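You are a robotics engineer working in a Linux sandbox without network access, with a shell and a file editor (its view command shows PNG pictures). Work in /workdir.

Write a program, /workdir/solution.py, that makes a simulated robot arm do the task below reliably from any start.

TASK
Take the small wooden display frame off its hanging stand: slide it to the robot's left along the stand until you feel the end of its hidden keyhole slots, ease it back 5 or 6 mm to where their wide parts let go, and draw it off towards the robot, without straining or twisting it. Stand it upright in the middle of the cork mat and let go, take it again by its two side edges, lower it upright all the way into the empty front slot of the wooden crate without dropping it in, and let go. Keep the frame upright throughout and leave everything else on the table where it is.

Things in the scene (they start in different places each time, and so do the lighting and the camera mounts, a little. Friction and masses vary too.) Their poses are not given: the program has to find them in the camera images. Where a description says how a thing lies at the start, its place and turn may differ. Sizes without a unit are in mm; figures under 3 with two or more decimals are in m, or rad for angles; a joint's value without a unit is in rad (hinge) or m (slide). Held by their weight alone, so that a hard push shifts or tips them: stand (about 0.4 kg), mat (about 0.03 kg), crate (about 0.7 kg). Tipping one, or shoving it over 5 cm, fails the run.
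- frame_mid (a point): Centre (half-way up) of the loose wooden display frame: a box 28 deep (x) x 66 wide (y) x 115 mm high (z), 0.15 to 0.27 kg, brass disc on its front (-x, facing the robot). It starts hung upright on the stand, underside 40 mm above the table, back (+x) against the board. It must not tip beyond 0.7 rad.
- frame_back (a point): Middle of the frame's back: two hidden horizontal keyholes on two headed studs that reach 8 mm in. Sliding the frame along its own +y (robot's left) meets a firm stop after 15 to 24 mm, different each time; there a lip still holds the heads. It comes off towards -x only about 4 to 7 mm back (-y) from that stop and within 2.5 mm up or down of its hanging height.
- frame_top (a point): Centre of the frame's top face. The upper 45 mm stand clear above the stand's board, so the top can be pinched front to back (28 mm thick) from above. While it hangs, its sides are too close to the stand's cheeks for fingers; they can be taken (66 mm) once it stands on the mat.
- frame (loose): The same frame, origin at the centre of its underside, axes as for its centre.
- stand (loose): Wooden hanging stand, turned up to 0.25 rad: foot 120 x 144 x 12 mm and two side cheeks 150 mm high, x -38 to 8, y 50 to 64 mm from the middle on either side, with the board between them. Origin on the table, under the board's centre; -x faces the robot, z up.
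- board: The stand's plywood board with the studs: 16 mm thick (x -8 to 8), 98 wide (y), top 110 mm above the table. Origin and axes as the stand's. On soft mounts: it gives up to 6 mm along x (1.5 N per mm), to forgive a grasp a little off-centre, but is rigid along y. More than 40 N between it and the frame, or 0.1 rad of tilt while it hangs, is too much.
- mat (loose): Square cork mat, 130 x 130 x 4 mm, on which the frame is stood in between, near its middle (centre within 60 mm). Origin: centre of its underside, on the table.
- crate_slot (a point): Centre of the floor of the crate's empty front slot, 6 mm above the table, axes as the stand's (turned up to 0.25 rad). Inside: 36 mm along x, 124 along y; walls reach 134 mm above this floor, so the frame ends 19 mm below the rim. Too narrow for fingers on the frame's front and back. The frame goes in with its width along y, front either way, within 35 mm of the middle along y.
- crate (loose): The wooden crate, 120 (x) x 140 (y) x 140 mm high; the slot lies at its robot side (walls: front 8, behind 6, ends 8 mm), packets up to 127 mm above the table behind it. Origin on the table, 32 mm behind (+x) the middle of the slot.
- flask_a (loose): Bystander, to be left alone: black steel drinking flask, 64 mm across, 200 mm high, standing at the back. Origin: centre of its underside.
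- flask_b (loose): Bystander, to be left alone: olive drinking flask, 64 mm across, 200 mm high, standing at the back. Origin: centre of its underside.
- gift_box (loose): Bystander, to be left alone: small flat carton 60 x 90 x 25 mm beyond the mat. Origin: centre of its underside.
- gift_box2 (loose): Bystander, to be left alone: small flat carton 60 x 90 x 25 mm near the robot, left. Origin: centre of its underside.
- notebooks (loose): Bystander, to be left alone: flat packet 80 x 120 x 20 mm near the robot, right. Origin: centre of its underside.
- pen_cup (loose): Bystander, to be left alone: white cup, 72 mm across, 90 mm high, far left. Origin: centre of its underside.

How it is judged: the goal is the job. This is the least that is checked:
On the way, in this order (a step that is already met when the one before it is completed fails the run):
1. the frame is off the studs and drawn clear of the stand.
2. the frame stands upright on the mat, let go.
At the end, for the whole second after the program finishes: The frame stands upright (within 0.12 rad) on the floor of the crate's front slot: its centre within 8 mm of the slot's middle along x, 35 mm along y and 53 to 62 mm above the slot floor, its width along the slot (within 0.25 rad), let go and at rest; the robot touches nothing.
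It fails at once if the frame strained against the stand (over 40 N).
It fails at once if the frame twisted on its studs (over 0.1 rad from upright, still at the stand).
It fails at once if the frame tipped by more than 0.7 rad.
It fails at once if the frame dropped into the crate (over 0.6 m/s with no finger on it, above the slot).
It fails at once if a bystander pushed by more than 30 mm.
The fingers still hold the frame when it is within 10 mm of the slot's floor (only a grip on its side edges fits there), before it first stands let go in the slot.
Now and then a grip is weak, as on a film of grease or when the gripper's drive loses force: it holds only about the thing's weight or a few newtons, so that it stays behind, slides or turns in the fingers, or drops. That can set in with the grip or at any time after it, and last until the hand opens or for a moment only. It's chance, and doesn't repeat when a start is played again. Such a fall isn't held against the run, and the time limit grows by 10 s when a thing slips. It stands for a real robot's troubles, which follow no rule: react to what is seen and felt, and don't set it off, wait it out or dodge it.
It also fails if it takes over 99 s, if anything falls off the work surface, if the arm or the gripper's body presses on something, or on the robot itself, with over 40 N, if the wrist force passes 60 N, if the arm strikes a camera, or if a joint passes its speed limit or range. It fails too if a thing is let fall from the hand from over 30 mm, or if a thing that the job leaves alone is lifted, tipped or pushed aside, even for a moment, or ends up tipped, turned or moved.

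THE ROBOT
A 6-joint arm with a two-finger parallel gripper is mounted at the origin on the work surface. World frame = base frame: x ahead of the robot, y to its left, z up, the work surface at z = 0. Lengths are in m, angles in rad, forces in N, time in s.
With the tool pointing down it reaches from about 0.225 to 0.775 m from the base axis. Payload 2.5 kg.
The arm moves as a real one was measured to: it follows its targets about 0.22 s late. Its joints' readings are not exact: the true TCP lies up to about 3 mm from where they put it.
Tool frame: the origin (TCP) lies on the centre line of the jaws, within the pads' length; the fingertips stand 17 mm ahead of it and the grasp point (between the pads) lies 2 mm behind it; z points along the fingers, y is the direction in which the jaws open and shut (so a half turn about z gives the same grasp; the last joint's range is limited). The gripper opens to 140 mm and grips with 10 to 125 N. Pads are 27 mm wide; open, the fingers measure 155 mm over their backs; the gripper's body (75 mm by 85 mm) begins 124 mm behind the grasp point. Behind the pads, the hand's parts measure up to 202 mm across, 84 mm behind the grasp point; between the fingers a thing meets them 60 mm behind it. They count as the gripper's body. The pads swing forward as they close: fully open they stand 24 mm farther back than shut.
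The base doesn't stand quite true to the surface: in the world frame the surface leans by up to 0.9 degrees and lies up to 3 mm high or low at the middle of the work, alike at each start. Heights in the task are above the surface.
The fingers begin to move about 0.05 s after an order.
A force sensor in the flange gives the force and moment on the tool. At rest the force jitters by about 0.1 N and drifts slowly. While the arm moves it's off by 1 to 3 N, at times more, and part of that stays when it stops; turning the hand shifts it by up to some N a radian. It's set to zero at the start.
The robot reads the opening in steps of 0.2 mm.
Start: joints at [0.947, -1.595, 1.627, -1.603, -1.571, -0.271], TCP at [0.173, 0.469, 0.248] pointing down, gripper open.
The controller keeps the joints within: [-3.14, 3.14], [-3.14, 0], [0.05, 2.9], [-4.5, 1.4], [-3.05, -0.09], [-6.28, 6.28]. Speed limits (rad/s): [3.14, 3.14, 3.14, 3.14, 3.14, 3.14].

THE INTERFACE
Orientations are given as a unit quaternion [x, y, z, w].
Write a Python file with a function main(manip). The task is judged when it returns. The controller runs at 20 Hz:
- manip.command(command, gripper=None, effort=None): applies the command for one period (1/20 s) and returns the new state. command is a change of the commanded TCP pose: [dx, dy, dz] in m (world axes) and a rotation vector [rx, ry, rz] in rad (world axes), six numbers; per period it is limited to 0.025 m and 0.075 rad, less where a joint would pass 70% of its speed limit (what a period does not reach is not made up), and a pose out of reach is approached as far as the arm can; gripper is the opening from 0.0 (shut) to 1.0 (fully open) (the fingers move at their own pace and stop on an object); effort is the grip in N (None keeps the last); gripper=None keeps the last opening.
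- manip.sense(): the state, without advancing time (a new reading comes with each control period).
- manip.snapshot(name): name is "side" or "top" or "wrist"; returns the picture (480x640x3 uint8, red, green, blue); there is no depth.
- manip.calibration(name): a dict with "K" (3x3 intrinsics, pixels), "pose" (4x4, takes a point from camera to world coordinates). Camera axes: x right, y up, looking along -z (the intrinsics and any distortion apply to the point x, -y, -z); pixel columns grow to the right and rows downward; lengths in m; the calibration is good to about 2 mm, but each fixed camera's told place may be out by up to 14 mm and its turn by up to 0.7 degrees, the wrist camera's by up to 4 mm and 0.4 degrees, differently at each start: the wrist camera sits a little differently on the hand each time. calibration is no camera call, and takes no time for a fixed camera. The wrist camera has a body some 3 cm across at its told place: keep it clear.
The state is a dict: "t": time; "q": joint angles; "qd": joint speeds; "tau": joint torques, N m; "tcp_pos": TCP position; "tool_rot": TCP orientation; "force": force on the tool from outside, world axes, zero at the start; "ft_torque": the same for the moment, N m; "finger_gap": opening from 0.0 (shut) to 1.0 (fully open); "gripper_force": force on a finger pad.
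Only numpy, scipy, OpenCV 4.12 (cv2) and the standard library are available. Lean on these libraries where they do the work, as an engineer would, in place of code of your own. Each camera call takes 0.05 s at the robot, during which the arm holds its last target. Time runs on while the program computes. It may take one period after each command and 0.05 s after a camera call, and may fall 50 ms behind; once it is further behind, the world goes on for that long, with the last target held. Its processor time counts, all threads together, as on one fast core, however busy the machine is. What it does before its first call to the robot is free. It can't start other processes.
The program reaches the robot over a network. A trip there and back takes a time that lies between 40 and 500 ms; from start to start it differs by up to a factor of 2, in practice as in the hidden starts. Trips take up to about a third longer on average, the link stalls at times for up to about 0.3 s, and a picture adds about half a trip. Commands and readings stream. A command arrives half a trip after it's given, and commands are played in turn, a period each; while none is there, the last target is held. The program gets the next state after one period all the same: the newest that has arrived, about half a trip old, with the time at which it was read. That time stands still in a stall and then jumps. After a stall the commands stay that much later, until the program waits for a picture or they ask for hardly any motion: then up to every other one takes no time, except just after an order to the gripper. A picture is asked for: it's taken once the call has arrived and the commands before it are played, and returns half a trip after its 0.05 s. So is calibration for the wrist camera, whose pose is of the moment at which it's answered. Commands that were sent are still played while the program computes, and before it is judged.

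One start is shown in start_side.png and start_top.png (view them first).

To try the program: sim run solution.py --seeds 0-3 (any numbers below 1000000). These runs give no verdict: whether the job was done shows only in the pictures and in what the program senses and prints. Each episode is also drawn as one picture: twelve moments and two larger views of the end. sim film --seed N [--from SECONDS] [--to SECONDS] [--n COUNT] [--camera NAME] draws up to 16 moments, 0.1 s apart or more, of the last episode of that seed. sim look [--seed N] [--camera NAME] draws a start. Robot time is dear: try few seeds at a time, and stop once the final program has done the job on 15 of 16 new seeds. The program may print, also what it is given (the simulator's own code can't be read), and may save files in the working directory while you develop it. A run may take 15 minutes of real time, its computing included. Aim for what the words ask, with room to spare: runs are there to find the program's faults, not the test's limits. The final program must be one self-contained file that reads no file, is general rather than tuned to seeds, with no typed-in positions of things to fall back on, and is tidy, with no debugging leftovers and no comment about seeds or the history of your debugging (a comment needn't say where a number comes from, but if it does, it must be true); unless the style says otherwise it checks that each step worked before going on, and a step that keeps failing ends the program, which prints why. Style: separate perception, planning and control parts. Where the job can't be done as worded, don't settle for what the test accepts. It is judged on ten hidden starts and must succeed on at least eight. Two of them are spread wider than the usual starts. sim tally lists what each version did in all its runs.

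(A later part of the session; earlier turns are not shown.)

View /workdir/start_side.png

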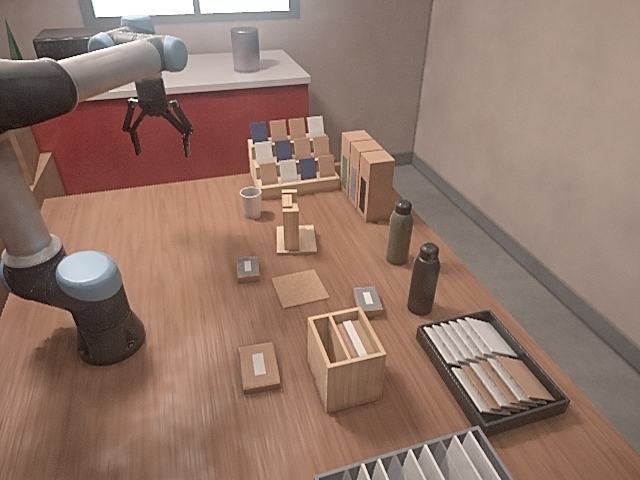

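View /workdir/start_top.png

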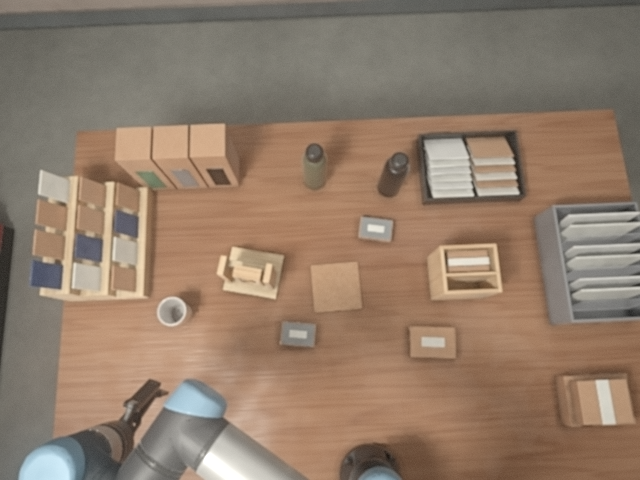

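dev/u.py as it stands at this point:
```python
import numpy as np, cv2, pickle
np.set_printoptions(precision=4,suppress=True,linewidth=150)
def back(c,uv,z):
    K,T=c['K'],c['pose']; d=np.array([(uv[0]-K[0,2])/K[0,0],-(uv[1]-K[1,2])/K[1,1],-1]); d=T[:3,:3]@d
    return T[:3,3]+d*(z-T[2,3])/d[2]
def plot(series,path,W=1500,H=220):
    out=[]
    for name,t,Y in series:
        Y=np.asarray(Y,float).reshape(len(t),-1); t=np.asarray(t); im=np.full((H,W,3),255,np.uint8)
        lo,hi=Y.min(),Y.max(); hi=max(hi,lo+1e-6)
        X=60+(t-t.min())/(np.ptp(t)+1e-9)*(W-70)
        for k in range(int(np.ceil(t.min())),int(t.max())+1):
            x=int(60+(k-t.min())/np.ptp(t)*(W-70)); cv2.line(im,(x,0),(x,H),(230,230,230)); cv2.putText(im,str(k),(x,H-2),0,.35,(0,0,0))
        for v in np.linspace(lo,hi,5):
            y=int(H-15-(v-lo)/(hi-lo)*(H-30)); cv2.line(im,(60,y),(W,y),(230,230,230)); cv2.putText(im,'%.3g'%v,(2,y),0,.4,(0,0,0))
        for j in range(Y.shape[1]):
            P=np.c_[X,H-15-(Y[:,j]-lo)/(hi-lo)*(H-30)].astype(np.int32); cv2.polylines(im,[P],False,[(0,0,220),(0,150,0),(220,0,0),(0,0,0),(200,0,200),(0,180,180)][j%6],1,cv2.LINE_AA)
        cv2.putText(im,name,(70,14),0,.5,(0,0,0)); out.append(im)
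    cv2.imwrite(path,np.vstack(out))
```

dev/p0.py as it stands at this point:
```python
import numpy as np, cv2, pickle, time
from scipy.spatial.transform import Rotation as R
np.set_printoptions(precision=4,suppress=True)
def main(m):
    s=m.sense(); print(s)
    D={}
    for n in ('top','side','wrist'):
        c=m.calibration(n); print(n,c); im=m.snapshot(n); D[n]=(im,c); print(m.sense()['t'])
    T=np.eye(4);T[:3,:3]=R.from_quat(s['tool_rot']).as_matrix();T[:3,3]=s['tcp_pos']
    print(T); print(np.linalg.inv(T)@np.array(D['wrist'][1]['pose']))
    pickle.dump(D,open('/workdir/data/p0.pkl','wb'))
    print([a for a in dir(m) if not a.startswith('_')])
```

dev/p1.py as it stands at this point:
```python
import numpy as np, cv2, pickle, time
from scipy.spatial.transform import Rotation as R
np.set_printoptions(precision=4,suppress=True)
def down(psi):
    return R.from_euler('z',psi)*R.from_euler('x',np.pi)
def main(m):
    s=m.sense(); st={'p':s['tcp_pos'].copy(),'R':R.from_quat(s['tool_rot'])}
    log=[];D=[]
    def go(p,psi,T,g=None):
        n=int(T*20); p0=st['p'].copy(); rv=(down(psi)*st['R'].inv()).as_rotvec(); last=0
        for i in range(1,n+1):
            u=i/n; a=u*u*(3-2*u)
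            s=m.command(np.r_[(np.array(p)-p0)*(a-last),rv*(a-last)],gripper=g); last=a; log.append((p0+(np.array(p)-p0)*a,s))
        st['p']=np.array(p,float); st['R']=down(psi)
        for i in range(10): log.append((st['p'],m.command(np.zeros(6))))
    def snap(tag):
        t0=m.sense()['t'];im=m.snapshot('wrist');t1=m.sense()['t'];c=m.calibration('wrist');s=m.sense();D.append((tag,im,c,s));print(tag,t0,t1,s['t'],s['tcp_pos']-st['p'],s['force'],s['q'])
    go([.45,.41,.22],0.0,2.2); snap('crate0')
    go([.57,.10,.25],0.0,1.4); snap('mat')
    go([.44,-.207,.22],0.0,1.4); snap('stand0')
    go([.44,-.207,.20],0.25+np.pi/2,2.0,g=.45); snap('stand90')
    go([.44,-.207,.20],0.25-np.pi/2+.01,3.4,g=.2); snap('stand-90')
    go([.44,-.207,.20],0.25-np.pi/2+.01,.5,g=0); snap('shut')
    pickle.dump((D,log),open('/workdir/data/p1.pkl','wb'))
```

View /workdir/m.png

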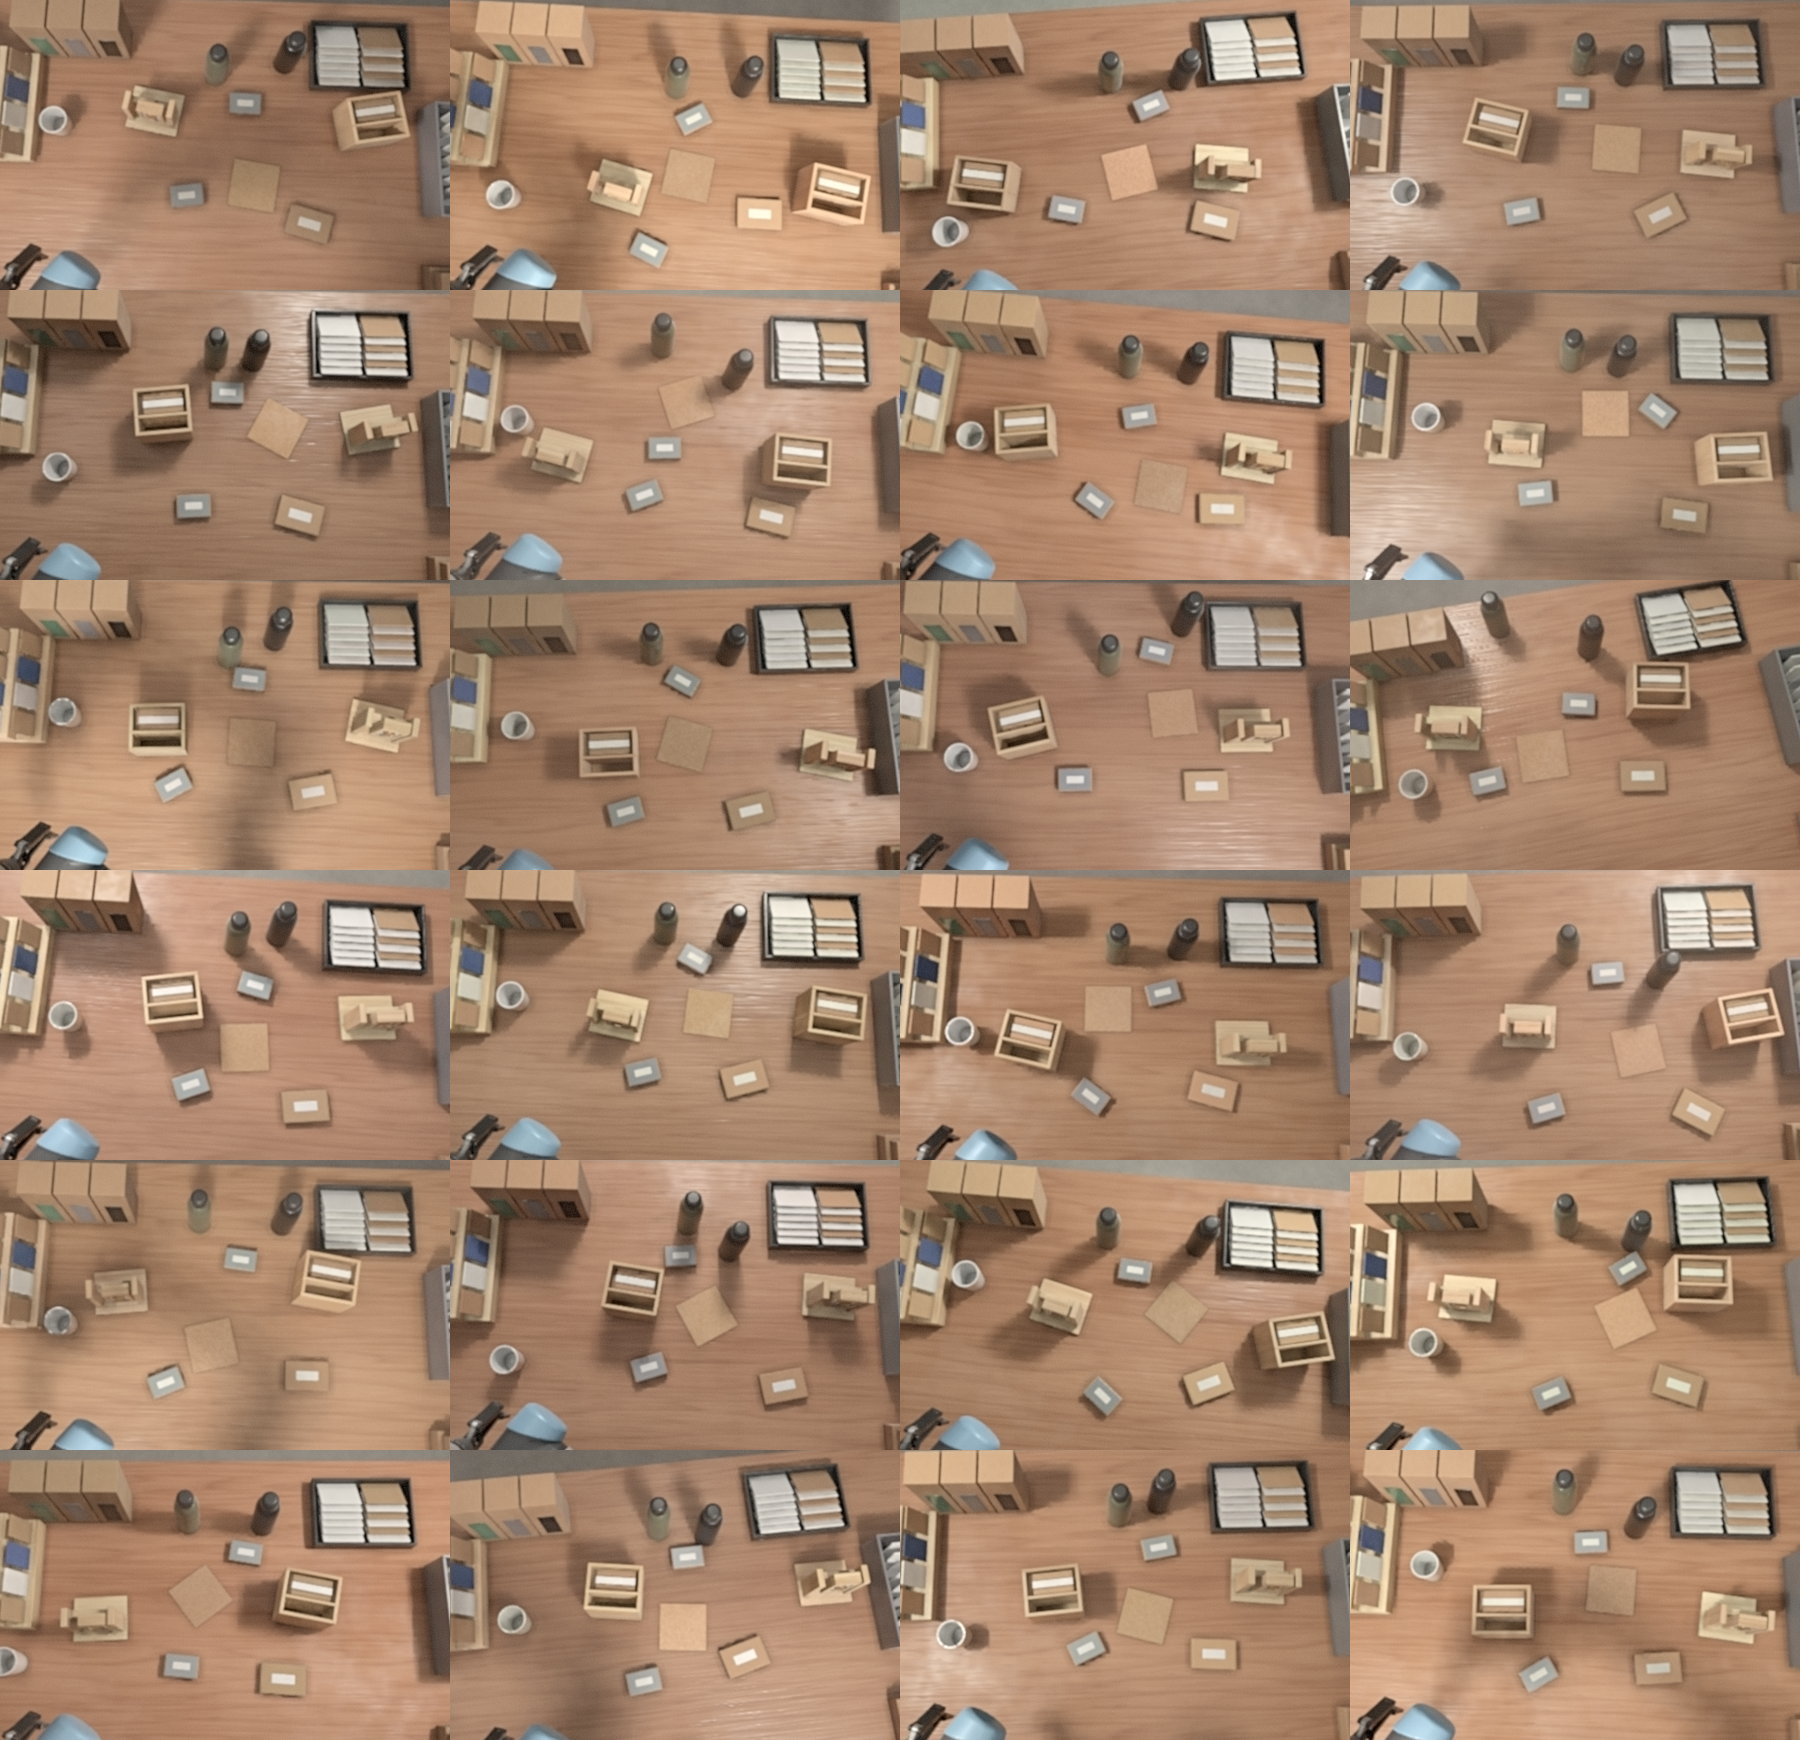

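```bash
cd /workdir; cat > dev/calib_looks.py <<'E'
import sys,glob; sys.path.insert(0,'dev')
from u import *
D=pickle.load(open('data/p0.pkl','rb')); ref,c=D['top']
S=cv2.SIFT_create(contrastThreshold=.01); k0,d0=S.detectAndCompute(cv2.cvtColor(ref,cv2.COLOR_RGB2GRAY),None)
out={}
F=np.diag([1,-1,-1.])
for f in glob.glob('data/look/top_*.png'):
    im=cv2.imread(f)[...,::-1].copy(); k,d=S.detectAndCompute(cv2.cvtColor(im,cv2.COLOR_RGB2GRAY),None)
    M=[a for a,b in cv2.BFMatcher().knnMatch(d,d0,k=2) if a.distance<.75*b.distance]
    p=np.float32([k[m.queryIdx].pt for m in M]);q=np.float32([k0[m.trainIdx].pt for m in M])
    H,inl=cv2.findHomography(p,q,cv2.RANSAC,4); inl=inl.ravel()>0
    P=np.array([back(c,u,0.08) for u in q[inl]])
    T=np.linalg.inv(c['pose']); rv=cv2.Rodrigues(F@T[:3,:3])[0]; tv=(F@T[:3,3]).reshape(3,1).copy()
    from scipy.optimize import least_squares
    def pose(x):
        T=c['pose'].copy(); T[:3,:3]=T[:3,:3]@cv2.Rodrigues(x[:3])[0]; T[:3,3]+=x[3:]; return T
    def res(x):
        T=pose(x); Q=(P-T[:3,3])@T[:3,:3]@F; uv=Q@c['K'].T; return np.r_[(uv[:,:2]/uv[:,2:]-p[inl]).ravel(),x[3:]/.005]
    r=least_squares(res,np.zeros(6))
    out[int(f.split('_')[-1][:-4])]=(im,{'K':c['K'],'pose':pose(r.x)}); print(f,inl.sum(),r.x)
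pickle.dump(out,open('data/looks.pkl','wb'))
E
python3 dev/calib_looks.py | head -8
cat > dev/a_head.py <<'E'
"""Take the display frame off its keyhole stand, regrip it on the mat and lower it into the crate.

Parts: geometry of the things, perception, planning, control, and the task that ties them together.
Lengths are in m unless a name or a comment says mm; angles are in rad.
"""
from collections import deque, namedtuple

import cv2
import numpy as np
from scipy.optimize import least_squares
from scipy.spatial.transform import Rotation

MM = 1e-3
UP = np.array([0.0, 0.0, 1.0])


class StepFailed(Exception):
    """A step did not work and cannot be made good."""


# ======================================================================================
# Geometry
# ======================================================================================

def make_pose(position=(0, 0, 0), rotvec=(0, 0, 0)):
    pose = np.eye(4)
    pose[:3, :3] = cv2.Rodrigues(np.array(rotvec, float))[0]
    pose[:3, 3] = position
    return pose


def apply(pose, points):
    return np.asarray(points) @ pose[:3, :3].T + pose[:3, 3]


def yaw_of(pose):
    return np.arctan2(pose[1, 0], pose[0, 0])


def tilt_of(pose):
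    return np.arccos(np.clip(pose[2, 2], -1, 1))


def box(x0, x1, y0, y1, z0, z1):
    """Low and high corner of a box given in mm."""
    return np.array([[x0, y0, z0], [x1, y1, z1]]) * MM


# An edge runs from a to b. For a level edge, "out" points from the face it bounds to the outside.
Edge = namedtuple("Edge", "a b out")


def top_edges(solid, hole=False):
    (x0, y0, _), (x1, y1, z) = solid
    s = -1 if hole else 1
    return [Edge((x0, y0, z), (x0, y1, z), (-s, 0)), Edge((x1, y0, z), (x1, y1, z), (s, 0)),
            Edge((x0, y0, z), (x1, y0, z), (0, -s)), Edge((x0, y1, z), (x1, y1, z), (0, s))]


def upright_edges(solid):
    (x0, y0, z0), (x1, y1, z1) = solid
    return [Edge((x, y, z0), (x, y, z1), None) for x in (x0, x1) for y in (y0, y1)]


def bottom_edges(solid):
    return top_edges(np.array([solid[0], [*solid[1, :2], solid[0, 2]]]))


class Model:
    """A thing made of boxes: its solids, the edges to search for and the edges to fit."""

    def __init__(self, name, solids, outline, extra=(), piece=12 * MM):
        self.name, self.solids, self.outline = name, solids, outline
        starts, ends = [], []
        for edge in [*outline, *extra]:
            count = max(1, round(np.linalg.norm(np.subtract(edge.b, edge.a)) / piece))
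            cuts = np.linspace(edge.a, edge.b, count + 1)
            starts.append(cuts[:-1] + 0.1 * np.diff(cuts, axis=0))
            ends.append(cuts[1:] - 0.1 * np.diff(cuts, axis=0))
        self.starts, self.ends = np.vstack(starts), np.vstack(ends)


FRAME_DEPTH, FRAME_WIDTH, FRAME_HEIGHT = 28 * MM, 66 * MM, 115 * MM
FRAME_BOX = box(-14, 14, -33, 33, 0, 115)
FRAME = Model("frame", [FRAME_BOX], top_edges(FRAME_BOX), upright_edges(FRAME_BOX), piece=8 * MM)

HANGING = np.array([-22, 0, 40]) * MM          # the hung frame's origin on the stand, y aside
FOOT = box(-60, 60, -72, 72, 0, 12)
CHEEKS = [box(-38, 8, 50, 64, 12, 150), box(-38, 8, -64, -50, 12, 150)]
STAND = Model("stand", [FOOT, *CHEEKS, box(-8, 8, -49, 49, 12, 110)],
              top_edges(FOOT) + top_edges(CHEEKS[0]) + top_edges(CHEEKS[1]))

MAT_THICKNESS = 4 * MM
MAT_BOX = box(-65, 65, -65, 65, 0, 4)
MAT = Model("mat", [MAT_BOX], top_edges(MAT_BOX))

CRATE_HEIGHT = 140 * MM
SLOT_FLOOR = np.array([-32, 0, 6]) * MM
CRATE_BOX = box(-58, 62, -70, 70, 0, 140)
CRATE = Model("crate", [CRATE_BOX],
              top_edges(CRATE_BOX) + top_edges(box(-50, -14, -62, 62, 6, 140), hole=True)
              + top_edges(box(-8, 54, -62, 62, 6, 140), hole=True))
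E
cat > dev/t1.py <<'E'
import sys; sys.path.insert(0,'dev')
from u import *
D,log=pickle.load(open('data/p1.pkl','rb'))
c=D[0][2]
cv2.imwrite('m.png',cv2.resize(D[0][1][90:300,235:480,::-1],None,fx=5,fy=5,interpolation=cv2.INTER_CUBIC))
E
python3 dev/t1.py
```

View /workdir/m.png

```text
data/look/top_28.png 21 [-0.0035  0.0124  0.1168  0.0179  0.0031 -0.0022]
data/look/top_11.png 56 [-0.0037  0.0209  0.0944  0.0036 -0.0088  0.0051]
data/look/top_4.png 39 [ 0.0065  0.018   0.1304 -0.0056 -0.0077  0.0009]
data/look/top_31.png 50 [ 0.0026 -0.0195 -0.0619  0.007   0.0129  0.0043]
data/look/top_45.png 147 [ 0.0049  0.0128  0.0835 -0.0093 -0.0004 -0.029 ]
data/look/top_32.png 55 [-0.0208 -0.0034  0.0118  0.0078  0.0011 -0.0259]
data/look/top_23.png 24 [-0.0278 -0.0044  0.0562  0.0125  0.0106  0.0078]
data/look/top_35.png 42 [-0.0028  0.003   0.05    0.0125  0.0051 -0.0309]
```

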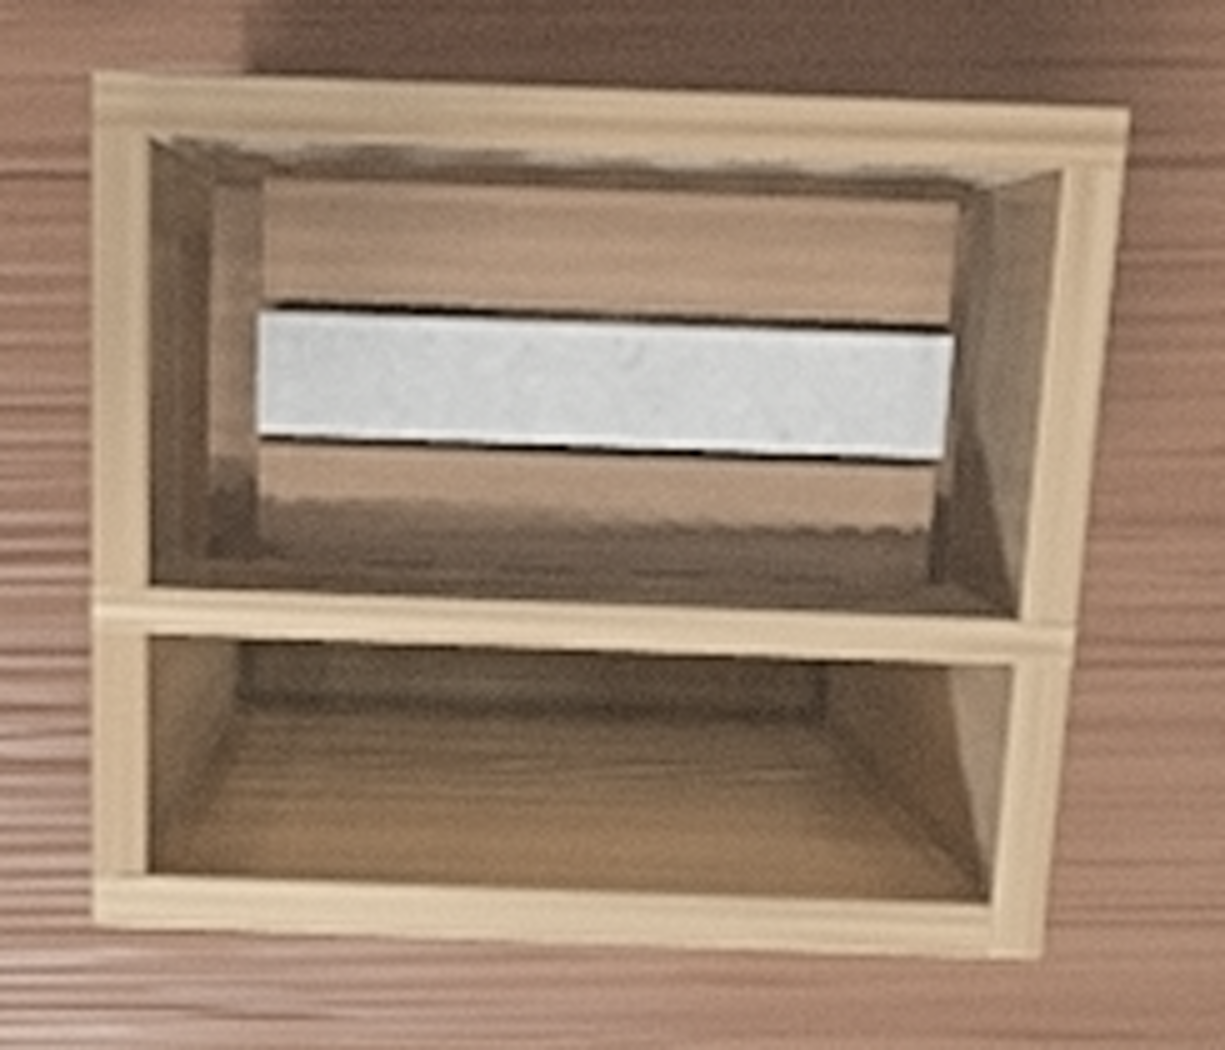

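```bash
cd /workdir; cat > dev/b_perc.py <<'E'


# ======================================================================================
# Perception
# ======================================================================================

class View:
    """One picture as brightness and hue, with the camera that took it."""

    def __init__(self, image, intrinsics, mount, hand=None, gap=None):
        """mount is the camera's pose on the hand, or in the world for a fixed camera."""
        self.intrinsics, self.mount, self.gap = np.asarray(intrinsics), np.asarray(mount), gap
        self.hand = np.eye(4) if hand is None else hand
        rgb = image.astype(np.float32)
        r, g, b = cv2.split(cv2.log(cv2.GaussianBlur(rgb, (0, 0), 0.9) + 4))
        hue = np.arctan2(1.732 * (g - b), np.maximum(2 * r - g - b, 0.1))
        grey = cv2.GaussianBlur(cv2.cvtColor(rgb, cv2.COLOR_RGB2GRAY), (0, 0), 0.6)
        self.features = cv2.merge([grey, hue.astype(np.float32)])

    @property
    def camera(self):
        return self.hand @ self.mount

    def matrix(self, mount=None):
        """3 x 4 projection of world points."""
        camera = self.camera if mount is None else self.hand @ mount
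        return self.intrinsics @ np.diag([1, -1, -1]) @ np.linalg.inv(camera)[:3]

    def project(self, points, mount=None):
        matrix = self.matrix(mount)
        pixels = points @ matrix[:, :3].T + matrix[:, 3]
        return pixels[..., :2] / pixels[..., 2:]

    def sample(self, pixels):
        flat = pixels.reshape(-1, pixels.shape[-2], 2).astype(np.float32)
        values = cv2.remap(self.features, flat, None, cv2.INTER_LINEAR,
                           borderMode=cv2.BORDER_REPLICATE)
        return values.reshape(pixels.shape)

    def sees(self, points, blockers):
        """Which world points are in the picture and behind none of the (pose, solids) given."""
        pixels = self.project(points)
        height, width = self.features.shape[:2]
        seen = np.all((pixels > 4) & (pixels < [width - 5, height - 5]), axis=1)
        if self.gap is not None:
            blockers = [*blockers, (self.hand, finger_solids(self.gap))]
        for pose, solids in blockers:
            inverse = np.linalg.inv(pose)
            eye = apply(inverse, self.camera[:3, 3])
            rays = apply(inverse, points) - eye + 1e-12
            for low, high in solids:
                t0, t1 = (low + 0.2 * MM - eye) / rays, (high - 0.2 * MM - eye) / rays
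                enter, leave = np.minimum(t0, t1).max(axis=1), np.maximum(t0, t1).min(axis=1)
                seen &= ~((enter < leave) & (enter < 1) & (leave > 0))
        return seen


def search(view, model, centre, reach, yaws, cell, taken=()):
    """Best match of a model's level edges over a grid of places and turns: (pose, score 0 to 1).

    The picture is rectified to the plane of each edge, where moving the model is a plain shift.
    centre's z is the height of the model's origin; taken lists (point, radius) to keep away from.
    """
    piece = max(3, int(round(0.03 / cell)) | 1)
    margin = int(0.08 / cell) + 2
    best_score, best_pose = -1.0, None
    for yaw in yaws:
        base = make_pose(centre, UP * yaw)
        nx, ny = np.ceil(np.abs(base[:2, :2].T) @ reach / cell).astype(int)
        total, count, maps = np.zeros((2 * ny + 1, 2 * nx + 1), np.float32), 0, {}
        for a, b, out in model.outline:
            if a[2] not in maps:
                grid = np.array([[cell, 0, -(nx + margin) * cell], [0, cell, -(ny + margin) * cell],
                                 [0, 0, a[2]], [0, 0, 1]])
                flat = cv2.warpPerspective(
                    view.features, view.matrix() @ base @ grid,
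                    (2 * (nx + margin) + 1, 2 * (ny + margin) + 1),
                    flags=cv2.INTER_LINEAR | cv2.WARP_INVERSE_MAP, borderMode=cv2.BORDER_REPLICATE)
                maps[a[2]] = edge_evidence(flat, piece, model.bright_top)
            pieces = max(1, round(np.linalg.norm(np.subtract(b, a)) / 0.03))
            for share in (np.arange(pieces) + 0.5) / pieces:
                i, j = np.round((a[:2] + share * np.subtract(b, a)[:2]) / cell).astype(int) + margin
                total += maps[a[2]][out][j:j + 2 * ny + 1, i:i + 2 * nx + 1]
                count += 1
        xs, ys = np.arange(-nx, nx + 1) * cell, np.arange(-ny, ny + 1)[:, None] * cell
        dx, dy = base[0, 0] * xs + base[0, 1] * ys, base[1, 0] * xs + base[1, 1] * ys
        total[(np.abs(dx) > reach[0] + cell) | (np.abs(dy) > reach[1] + cell)] = 0
        for point, radius in taken:
            total[(dx + centre[0] - point[0]) ** 2 + (dy + centre[1] - point[1]) ** 2 < radius ** 2] = 0
        j, i = np.unravel_index(total.argmax(), total.shape)
        if total[j, i] / count > best_score:
            best_score = total[j, i] / count
            best_pose = make_pose(np.add(centre, [dx[j, i], dy[j, i], 0]), UP * yaw)
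    return best_pose, best_score


def edge_evidence(flat, piece, bright_top):
    """For each outward direction, how much each cell looks like the border of a wooden face."""
    grey, hue = cv2.split(flat)
    level = cv2.log(grey + 10)
    evidence = {}
    for axis, size in (((1, 0), (1, piece)), ((0, 1), (piece, 1))):
        d_level = cv2.blur(cv2.Sobel(level, cv2.CV_32F, *axis, ksize=1), size) / 0.08
        d_hue = cv2.blur(cv2.Sobel(hue, cv2.CV_32F, *axis, ksize=1), size) / 0.025
        for sign in (1, -1):
            darker = np.maximum(-sign * d_level, 0) if bright_top else 0.6 * np.abs(d_level)
            redder = np.maximum(-sign * d_hue, 0)
            strength = darker + (np.minimum(redder, 2) if bright_top else redder)
            evidence[sign * axis[0], sign * axis[1]] = strength / (1 + strength)
    return evidence
E
sed -i 's/def __init__(self, name, solids, outline, extra=(), piece=12 \* MM):/def __init__(self, name, solids, outline, extra=(), piece=12 * MM, bright_top=True):/; s/self.name, self.solids, self.outline = name, solids, outline/self.name, self.solids, self.outline, self.bright_top = name, solids, outline, bright_top/; s/MAT = Model("mat", \[MAT_BOX\], top_edges(MAT_BOX))/MAT = Model("mat", [MAT_BOX], top_edges(MAT_BOX), bright_top=False)/' dev/a_head.py
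cat > dev/t2.py <<'E'
import sys,time; sys.path.insert(0,'dev')
from u import *
exec(open('dev/a_head.py').read()+open('dev/b_perc.py').read())
cv2.setNumThreads(1)
L=pickle.load(open('data/looks.pkl','rb'))
def draw(im,v,model,pose,col):
    for a,b,o in model.outline:
        p=v.project(apply(pose,np.array([a,b]))); cv2.line(im,tuple((p[0]*16).astype(int)),tuple((p[1]*16).astype(int)),col,1,cv2.LINE_AA,4)
O=[]
for k in sorted(L):
    im,c=L[k]; t=time.process_time(); v=View(im,c['K'],c['pose']); im=im[...,::-1].copy()
    C=(0.52,0.08,0);Rr=np.array([.24,.55]); yw=np.arange(-5,6)*.07
    cr,s1=search(v,CRATE,C,Rr,yw,.003); _,s1b=search(v,CRATE,C,Rr,yw,.003,[(cr[:3,3],.1)])
    tk=[(cr[:3,3],.12)]
    st,s2=search(v,STAND,C,Rr,yw,.003,tk); _,s2b=search(v,STAND,C,Rr,yw,.003,tk+[(st[:3,3],.1)])
    tk+=[(st[:3,3],.12)]; yw=np.arange(-9,9)*np.pi/36
    ma,s3=search(v,MAT,C,Rr,yw,.003,tk); mb,s3b=search(v,MAT,C,Rr,yw,.003,tk+[(ma[:3,3],.1)])
    print(k,'crate %.2f %.2f stand %.2f %.2f mat %.2f %.2f'%(s1,s1b,s2,s2b,s3,s3b),cr[:2,3],st[:2,3],ma[:2,3],mb[:2,3],'%.2f'%((time.process_time()-t)/2))
    draw(im,v,CRATE,cr,(0,0,255));draw(im,v,STAND,st,(255,0,0));draw(im,v,MAT,ma,(0,160,0))
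    O.append(im[150:350,130:540])
O+=[O[0]*0]*(50-len(O))
cv2.imwrite('m.png',np.vstack([np.hstack(O[k:k+5]) for k in range(0,50,5)]))
E
python3 dev/t2.py
```

View /workdir/m.png

```text
1 crate 0.77 0.52 stand 0.73 0.48 mat 0.71 0.70 [0.4804 0.4166] [ 0.4658 -0.1984] [ 0.754 -0.4  ] [0.5908 0.0979] 0.56
2 crate 0.73 0.51 stand 0.76 0.49 mat 0.80 0.79 [ 0.5582 -0.2011] [0.534 0.347] [ 0.754 -0.268] [ 0.751 -0.391] 0.53
3 crate 0.77 0.54 stand 0.71 0.45 mat 0.79 0.71 [0.5878 0.3461] [ 0.5859 -0.2161] [ 0.751 -0.391] [ 0.757 -0.268] 0.56
4 crate 0.70 0.52 stand 0.73 0.46 mat 0.73 0.71 [ 0.5808 -0.1982] [0.6033 0.3843] [ 0.754 -0.259] [ 0.754 -0.388] 0.55
5 crate 0.75 0.54 stand 0.72 0.44 mat 0.70 0.68 [0.6058 0.3531] [ 0.5516 -0.2547] [ 0.757 -0.259] [ 0.751 -0.391] 0.53
6 crate 0.69 0.50 stand 0.70 0.47 mat 0.71 0.71 [ 0.5313 -0.1884] [0.5068 0.3636] [ 0.757 -0.256] [ 0.754 -0.388] 0.53
10 crate 0.75 0.50 stand 0.73 0.45 mat 0.72 0.68 [ 0.5825 -0.3202] [0.6128 0.2565] [ 0.7539 -0.3904] [ 0.4135 -0.0231] 0.53
11 crate 0.71 0.51 stand 0.71 0.48 mat 0.77 0.75 [ 0.4244 -0.3186] [0.4224 0.2266] [ 0.754 -0.391] [ 0.754 -0.259] 0.53
12 crate 0.72 0.58 stand 0.73 0.53 mat 0.82 0.80 [0.4574 0.4338] [ 0.4514 -0.1921] [ 0.751 -0.268] [ 0.745 -0.397] 0.52
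13 crate 0.75 0.46 stand 0.70 0.45 mat 0.72 0.69 [0.562  0.2802] [ 0.5046 -0.2874] [ 0.757 -0.268] [ 0.751 -0.391] 0.53
14 crate 0.80 0.58 stand 0.76 0.53 mat 0.83 0.78 [0.564  0.2244] [ 0.5485 -0.3371] [ 0.757 -0.262] [ 0.751 -0.391] 0.52
15 crate 0.79 0.52 stand 0.74 0.50 mat 0.73 0.72 [ 0.4565 -0.2253] [0.4645 0.3955] [ 0.751 -0.388] [ 0.76  -0.259] 0.52
16 crate 0.67 0.50 stand 0.74 0.49 mat 0.79 0.74 [0.5232 0.3383] [ 0.5294 -0.2575] [ 0.757 -0.259] [ 0.754 -0.391] 0.53
17 crate 0.71 0.51 stand 0.70 0.44 mat 0.75 0.71 [ 0.4626 -0.3029] [0.514  0.2518] [ 0.754 -0.391] [ 0.76  -0.268] 0.52
18 crate 0.73 0.53 stand 0.73 0.44 mat 0.70 0.61 [0.487 0.26 ] [ 0.5284 -0.3267] [ 0.757 -0.259] [ 0.754 -0.4  ] 0.54
19 crate 0.72 0.56 stand 0.73 0.51 mat 0.81 0.81 [0.463 0.233] [ 0.4551 -0.354 ] [ 0.754 -0.262] [ 0.751 -0.391] 0.56
20 crate 0.75 0.48 stand 0.75 0.44 mat 0.63 0.63 [0.511  0.3235] [ 0.517 -0.277] [0.7619 0.6305] [ 0.754 -0.259] 0.55
21 crate 0.74 0.55 stand 0.74 0.51 mat 0.78 0.76 [ 0.584  -0.1668] [0.5938 0.3833] [ 0.761  -0.2633] [ 0.751 -0.391] 0.56
22 crate 0.77 0.57 stand 0.74 0.47 mat 0.75 0.72 [0.5512 0.2238] [ 0.5586 -0.2992] [ 0.751 -0.391] [ 0.757 -0.268] 0.73
23 crate 0.78 0.56 stand 0.72 0.55 mat 0.82 0.81 [ 0.5136 -0.3311] [0.5213 0.23  ] [ 0.751 -0.391] [ 0.757 -0.259] 0.68
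24 crate 0.80 0.53 stand 0.72 0.48 mat 0.77 0.77 [0.4615 0.3379] [ 0.469 -0.226] [ 0.754 -0.259] [ 0.748 -0.391] 0.62
25 crate 0.78 0.52 stand 0.66 0.45 mat 0.72 0.68 [ 0.4823 -0.3616] [0.4923 0.1992] [ 0.733 -0.268] [ 0.733 -0.388] 0.58
26 crate 0.70 0.49 stand 0.68 0.46 mat 0.74 0.71 [ 0.5867 -0.1778] [0.5687 0.3721] [ 0.7553 -0.2598] [ 0.751 -0.388] 0.59
27 crate 0.79 0.56 stand 0.73 0.47 mat 0.75 0.75 [0.5367 0.1988] [ 0.5535 -0.3434] [ 0.751 -0.391] [ 0.754 -0.259] 0.61
28 crate 0.82 0.63 stand 0.72 0.56 mat 0.83 0.80 [ 0.486  -0.3505] [0.5475 0.2625] [ 0.757 -0.262] [ 0.751 -0.394] 0.58
29 crate 0.76 0.56 stand 0.76 0.51 mat 0.85 0.82 [ 0.5715 -0.2153] [0.5691 0.3851] [ 0.76  -0.259] [ 0.754 -0.391] 0.65
30 crate 0.80 0.54 stand 0.71 0.46 mat 0.77 0.76 [ 0.5261 -0.136 ] [0.4882 0.4056] [ 0.751 -0.391] [ 0.754 -0.262] 0.61
31 crate 0.75 0.55 stand 0.75 0.47 mat 0.73 0.71 [0.5605 0.2167] [ 0.544 -0.358] [ 0.754 -0.268] [ 0.751 -0.391] 0.59
32 crate 0.78 0.52 stand 0.72 0.48 mat 0.78 0.76 [0.514 0.251] [ 0.5491 -0.2937] [ 0.757 -0.259] [ 0.754 -0.391] 0.61
33 crate 0.77 0.53 stand 0.74 0.49 mat 0.81 0.77 [0.46  0.266] [ 0.469  -0.3248] [ 0.757 -0.259] [ 0.757 -0.391] 0.62
34 crate 0.78 0.49 stand 0.68 0.49 mat 0.70 0.70 [ 0.5307 -0.2582] [0.5028 0.3254] [ 0.748 -0.391] [ 0.754 -0.259] 0.66
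35 crate 0.74 0.48 stand 0.70 0.46 mat 0.68 0.65 [0.4706 0.3118] [ 0.4523 -0.2933] [ 0.754 -0.391] [ 0.754 -0.271] 0.58
36 crate 0.80 0.55 stand 0.74 0.47 mat 0.69 0.66 [ 0.5614 -0.2149] [0.5271 0.3532] [ 0.724 -0.391] [ 0.754 -0.271] 0.62
37 crate 0.76 0.49 stand 0.74 0.47 mat 0.75 0.73 [0.4908 0.3746] [ 0.4598 -0.2189] [ 0.751 -0.391] [ 0.754 -0.268] 0.58
38 crate 0.79 0.54 stand 0.67 0.48 mat 0.72 0.72 [ 0.493 -0.361] [0.4616 0.2263] [ 0.757 -0.259] [ 0.751 -0.388] 0.59
39 crate 0.79 0.50 stand 0.75 0.50 mat 0.75 0.73 [0.4807 0.4249] [ 0.4812 -0.1308] [ 0.751 -0.391] [ 0.76  -0.259] 0.61
40 crate 0.78 0.46 stand 0.73 0.44 mat 0.72 0.69 [0.5774 0.2985] [ 0.5728 -0.2625] [ 0.754 -0.391] [ 0.757 -0.268] 0.58
41 crate 0.77 0.50 stand 0.74 0.44 mat 0.72 0.70 [ 0.4934 -0.1835] [0.4965 0.419 ] [ 0.751 -0.391] [0.469 0.071] 0.59
42 crate 0.82 0.59 stand 0.67 0.53 mat 0.71 0.68 [ 0.4519 -0.2538] [0.4995 0.2861] [ 0.757 -0.262] [ 0.751 -0.391] 0.60
43 crate 0.74 0.51 stand 0.71 0.47 mat 0.74 0.73 [ 0.5512 -0.2577] [0.5582 0.3035] [ 0.754 -0.391] [ 0.757 -0.259] 0.65
44 crate 0.72 0.53 stand 0.72 0.51 mat 0.75 0.70 [ 0.5247 -0.2812] [0.5208 0.2489] [ 0.751 -0.391] [ 0.748 -0.262] 0.64
45 crate 0.73 0.55 stand 0.74 0.50 mat 0.80 0.76 [ 0.535 -0.157] [0.5388 0.3977] [ 0.757 -0.259] [ 0.754 -0.391] 0.61
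46 crate 0.77 0.55 stand 0.71 0.48 mat 0.76 0.73 [ 0.5338 -0.2756] [0.5346 0.3006] [ 0.757 -0.262] [ 0.754 -0.391] 0.61
47 crate 0.77 0.53 stand 0.78 0.44 mat 0.74 0.72 [ 0.4898 -0.2   ] [0.4759 0.4054] [ 0.751 -0.391] [ 0.757 -0.268] 0.61
48 crate 0.73 0.57 stand 0.74 0.48 mat 0.80 0.78 [ 0.547 -0.214] [0.5289 0.3393] [ 0.751 -0.391] [ 0.757 -0.262] 0.64
49 crate 0.77 0.54 stand 0.75 0.46 mat 0.74 0.69 [ 0.4747 -0.2077] [0.455  0.4063] [ 0.754 -0.391] [ 0.76  -0.268] 0.61
```

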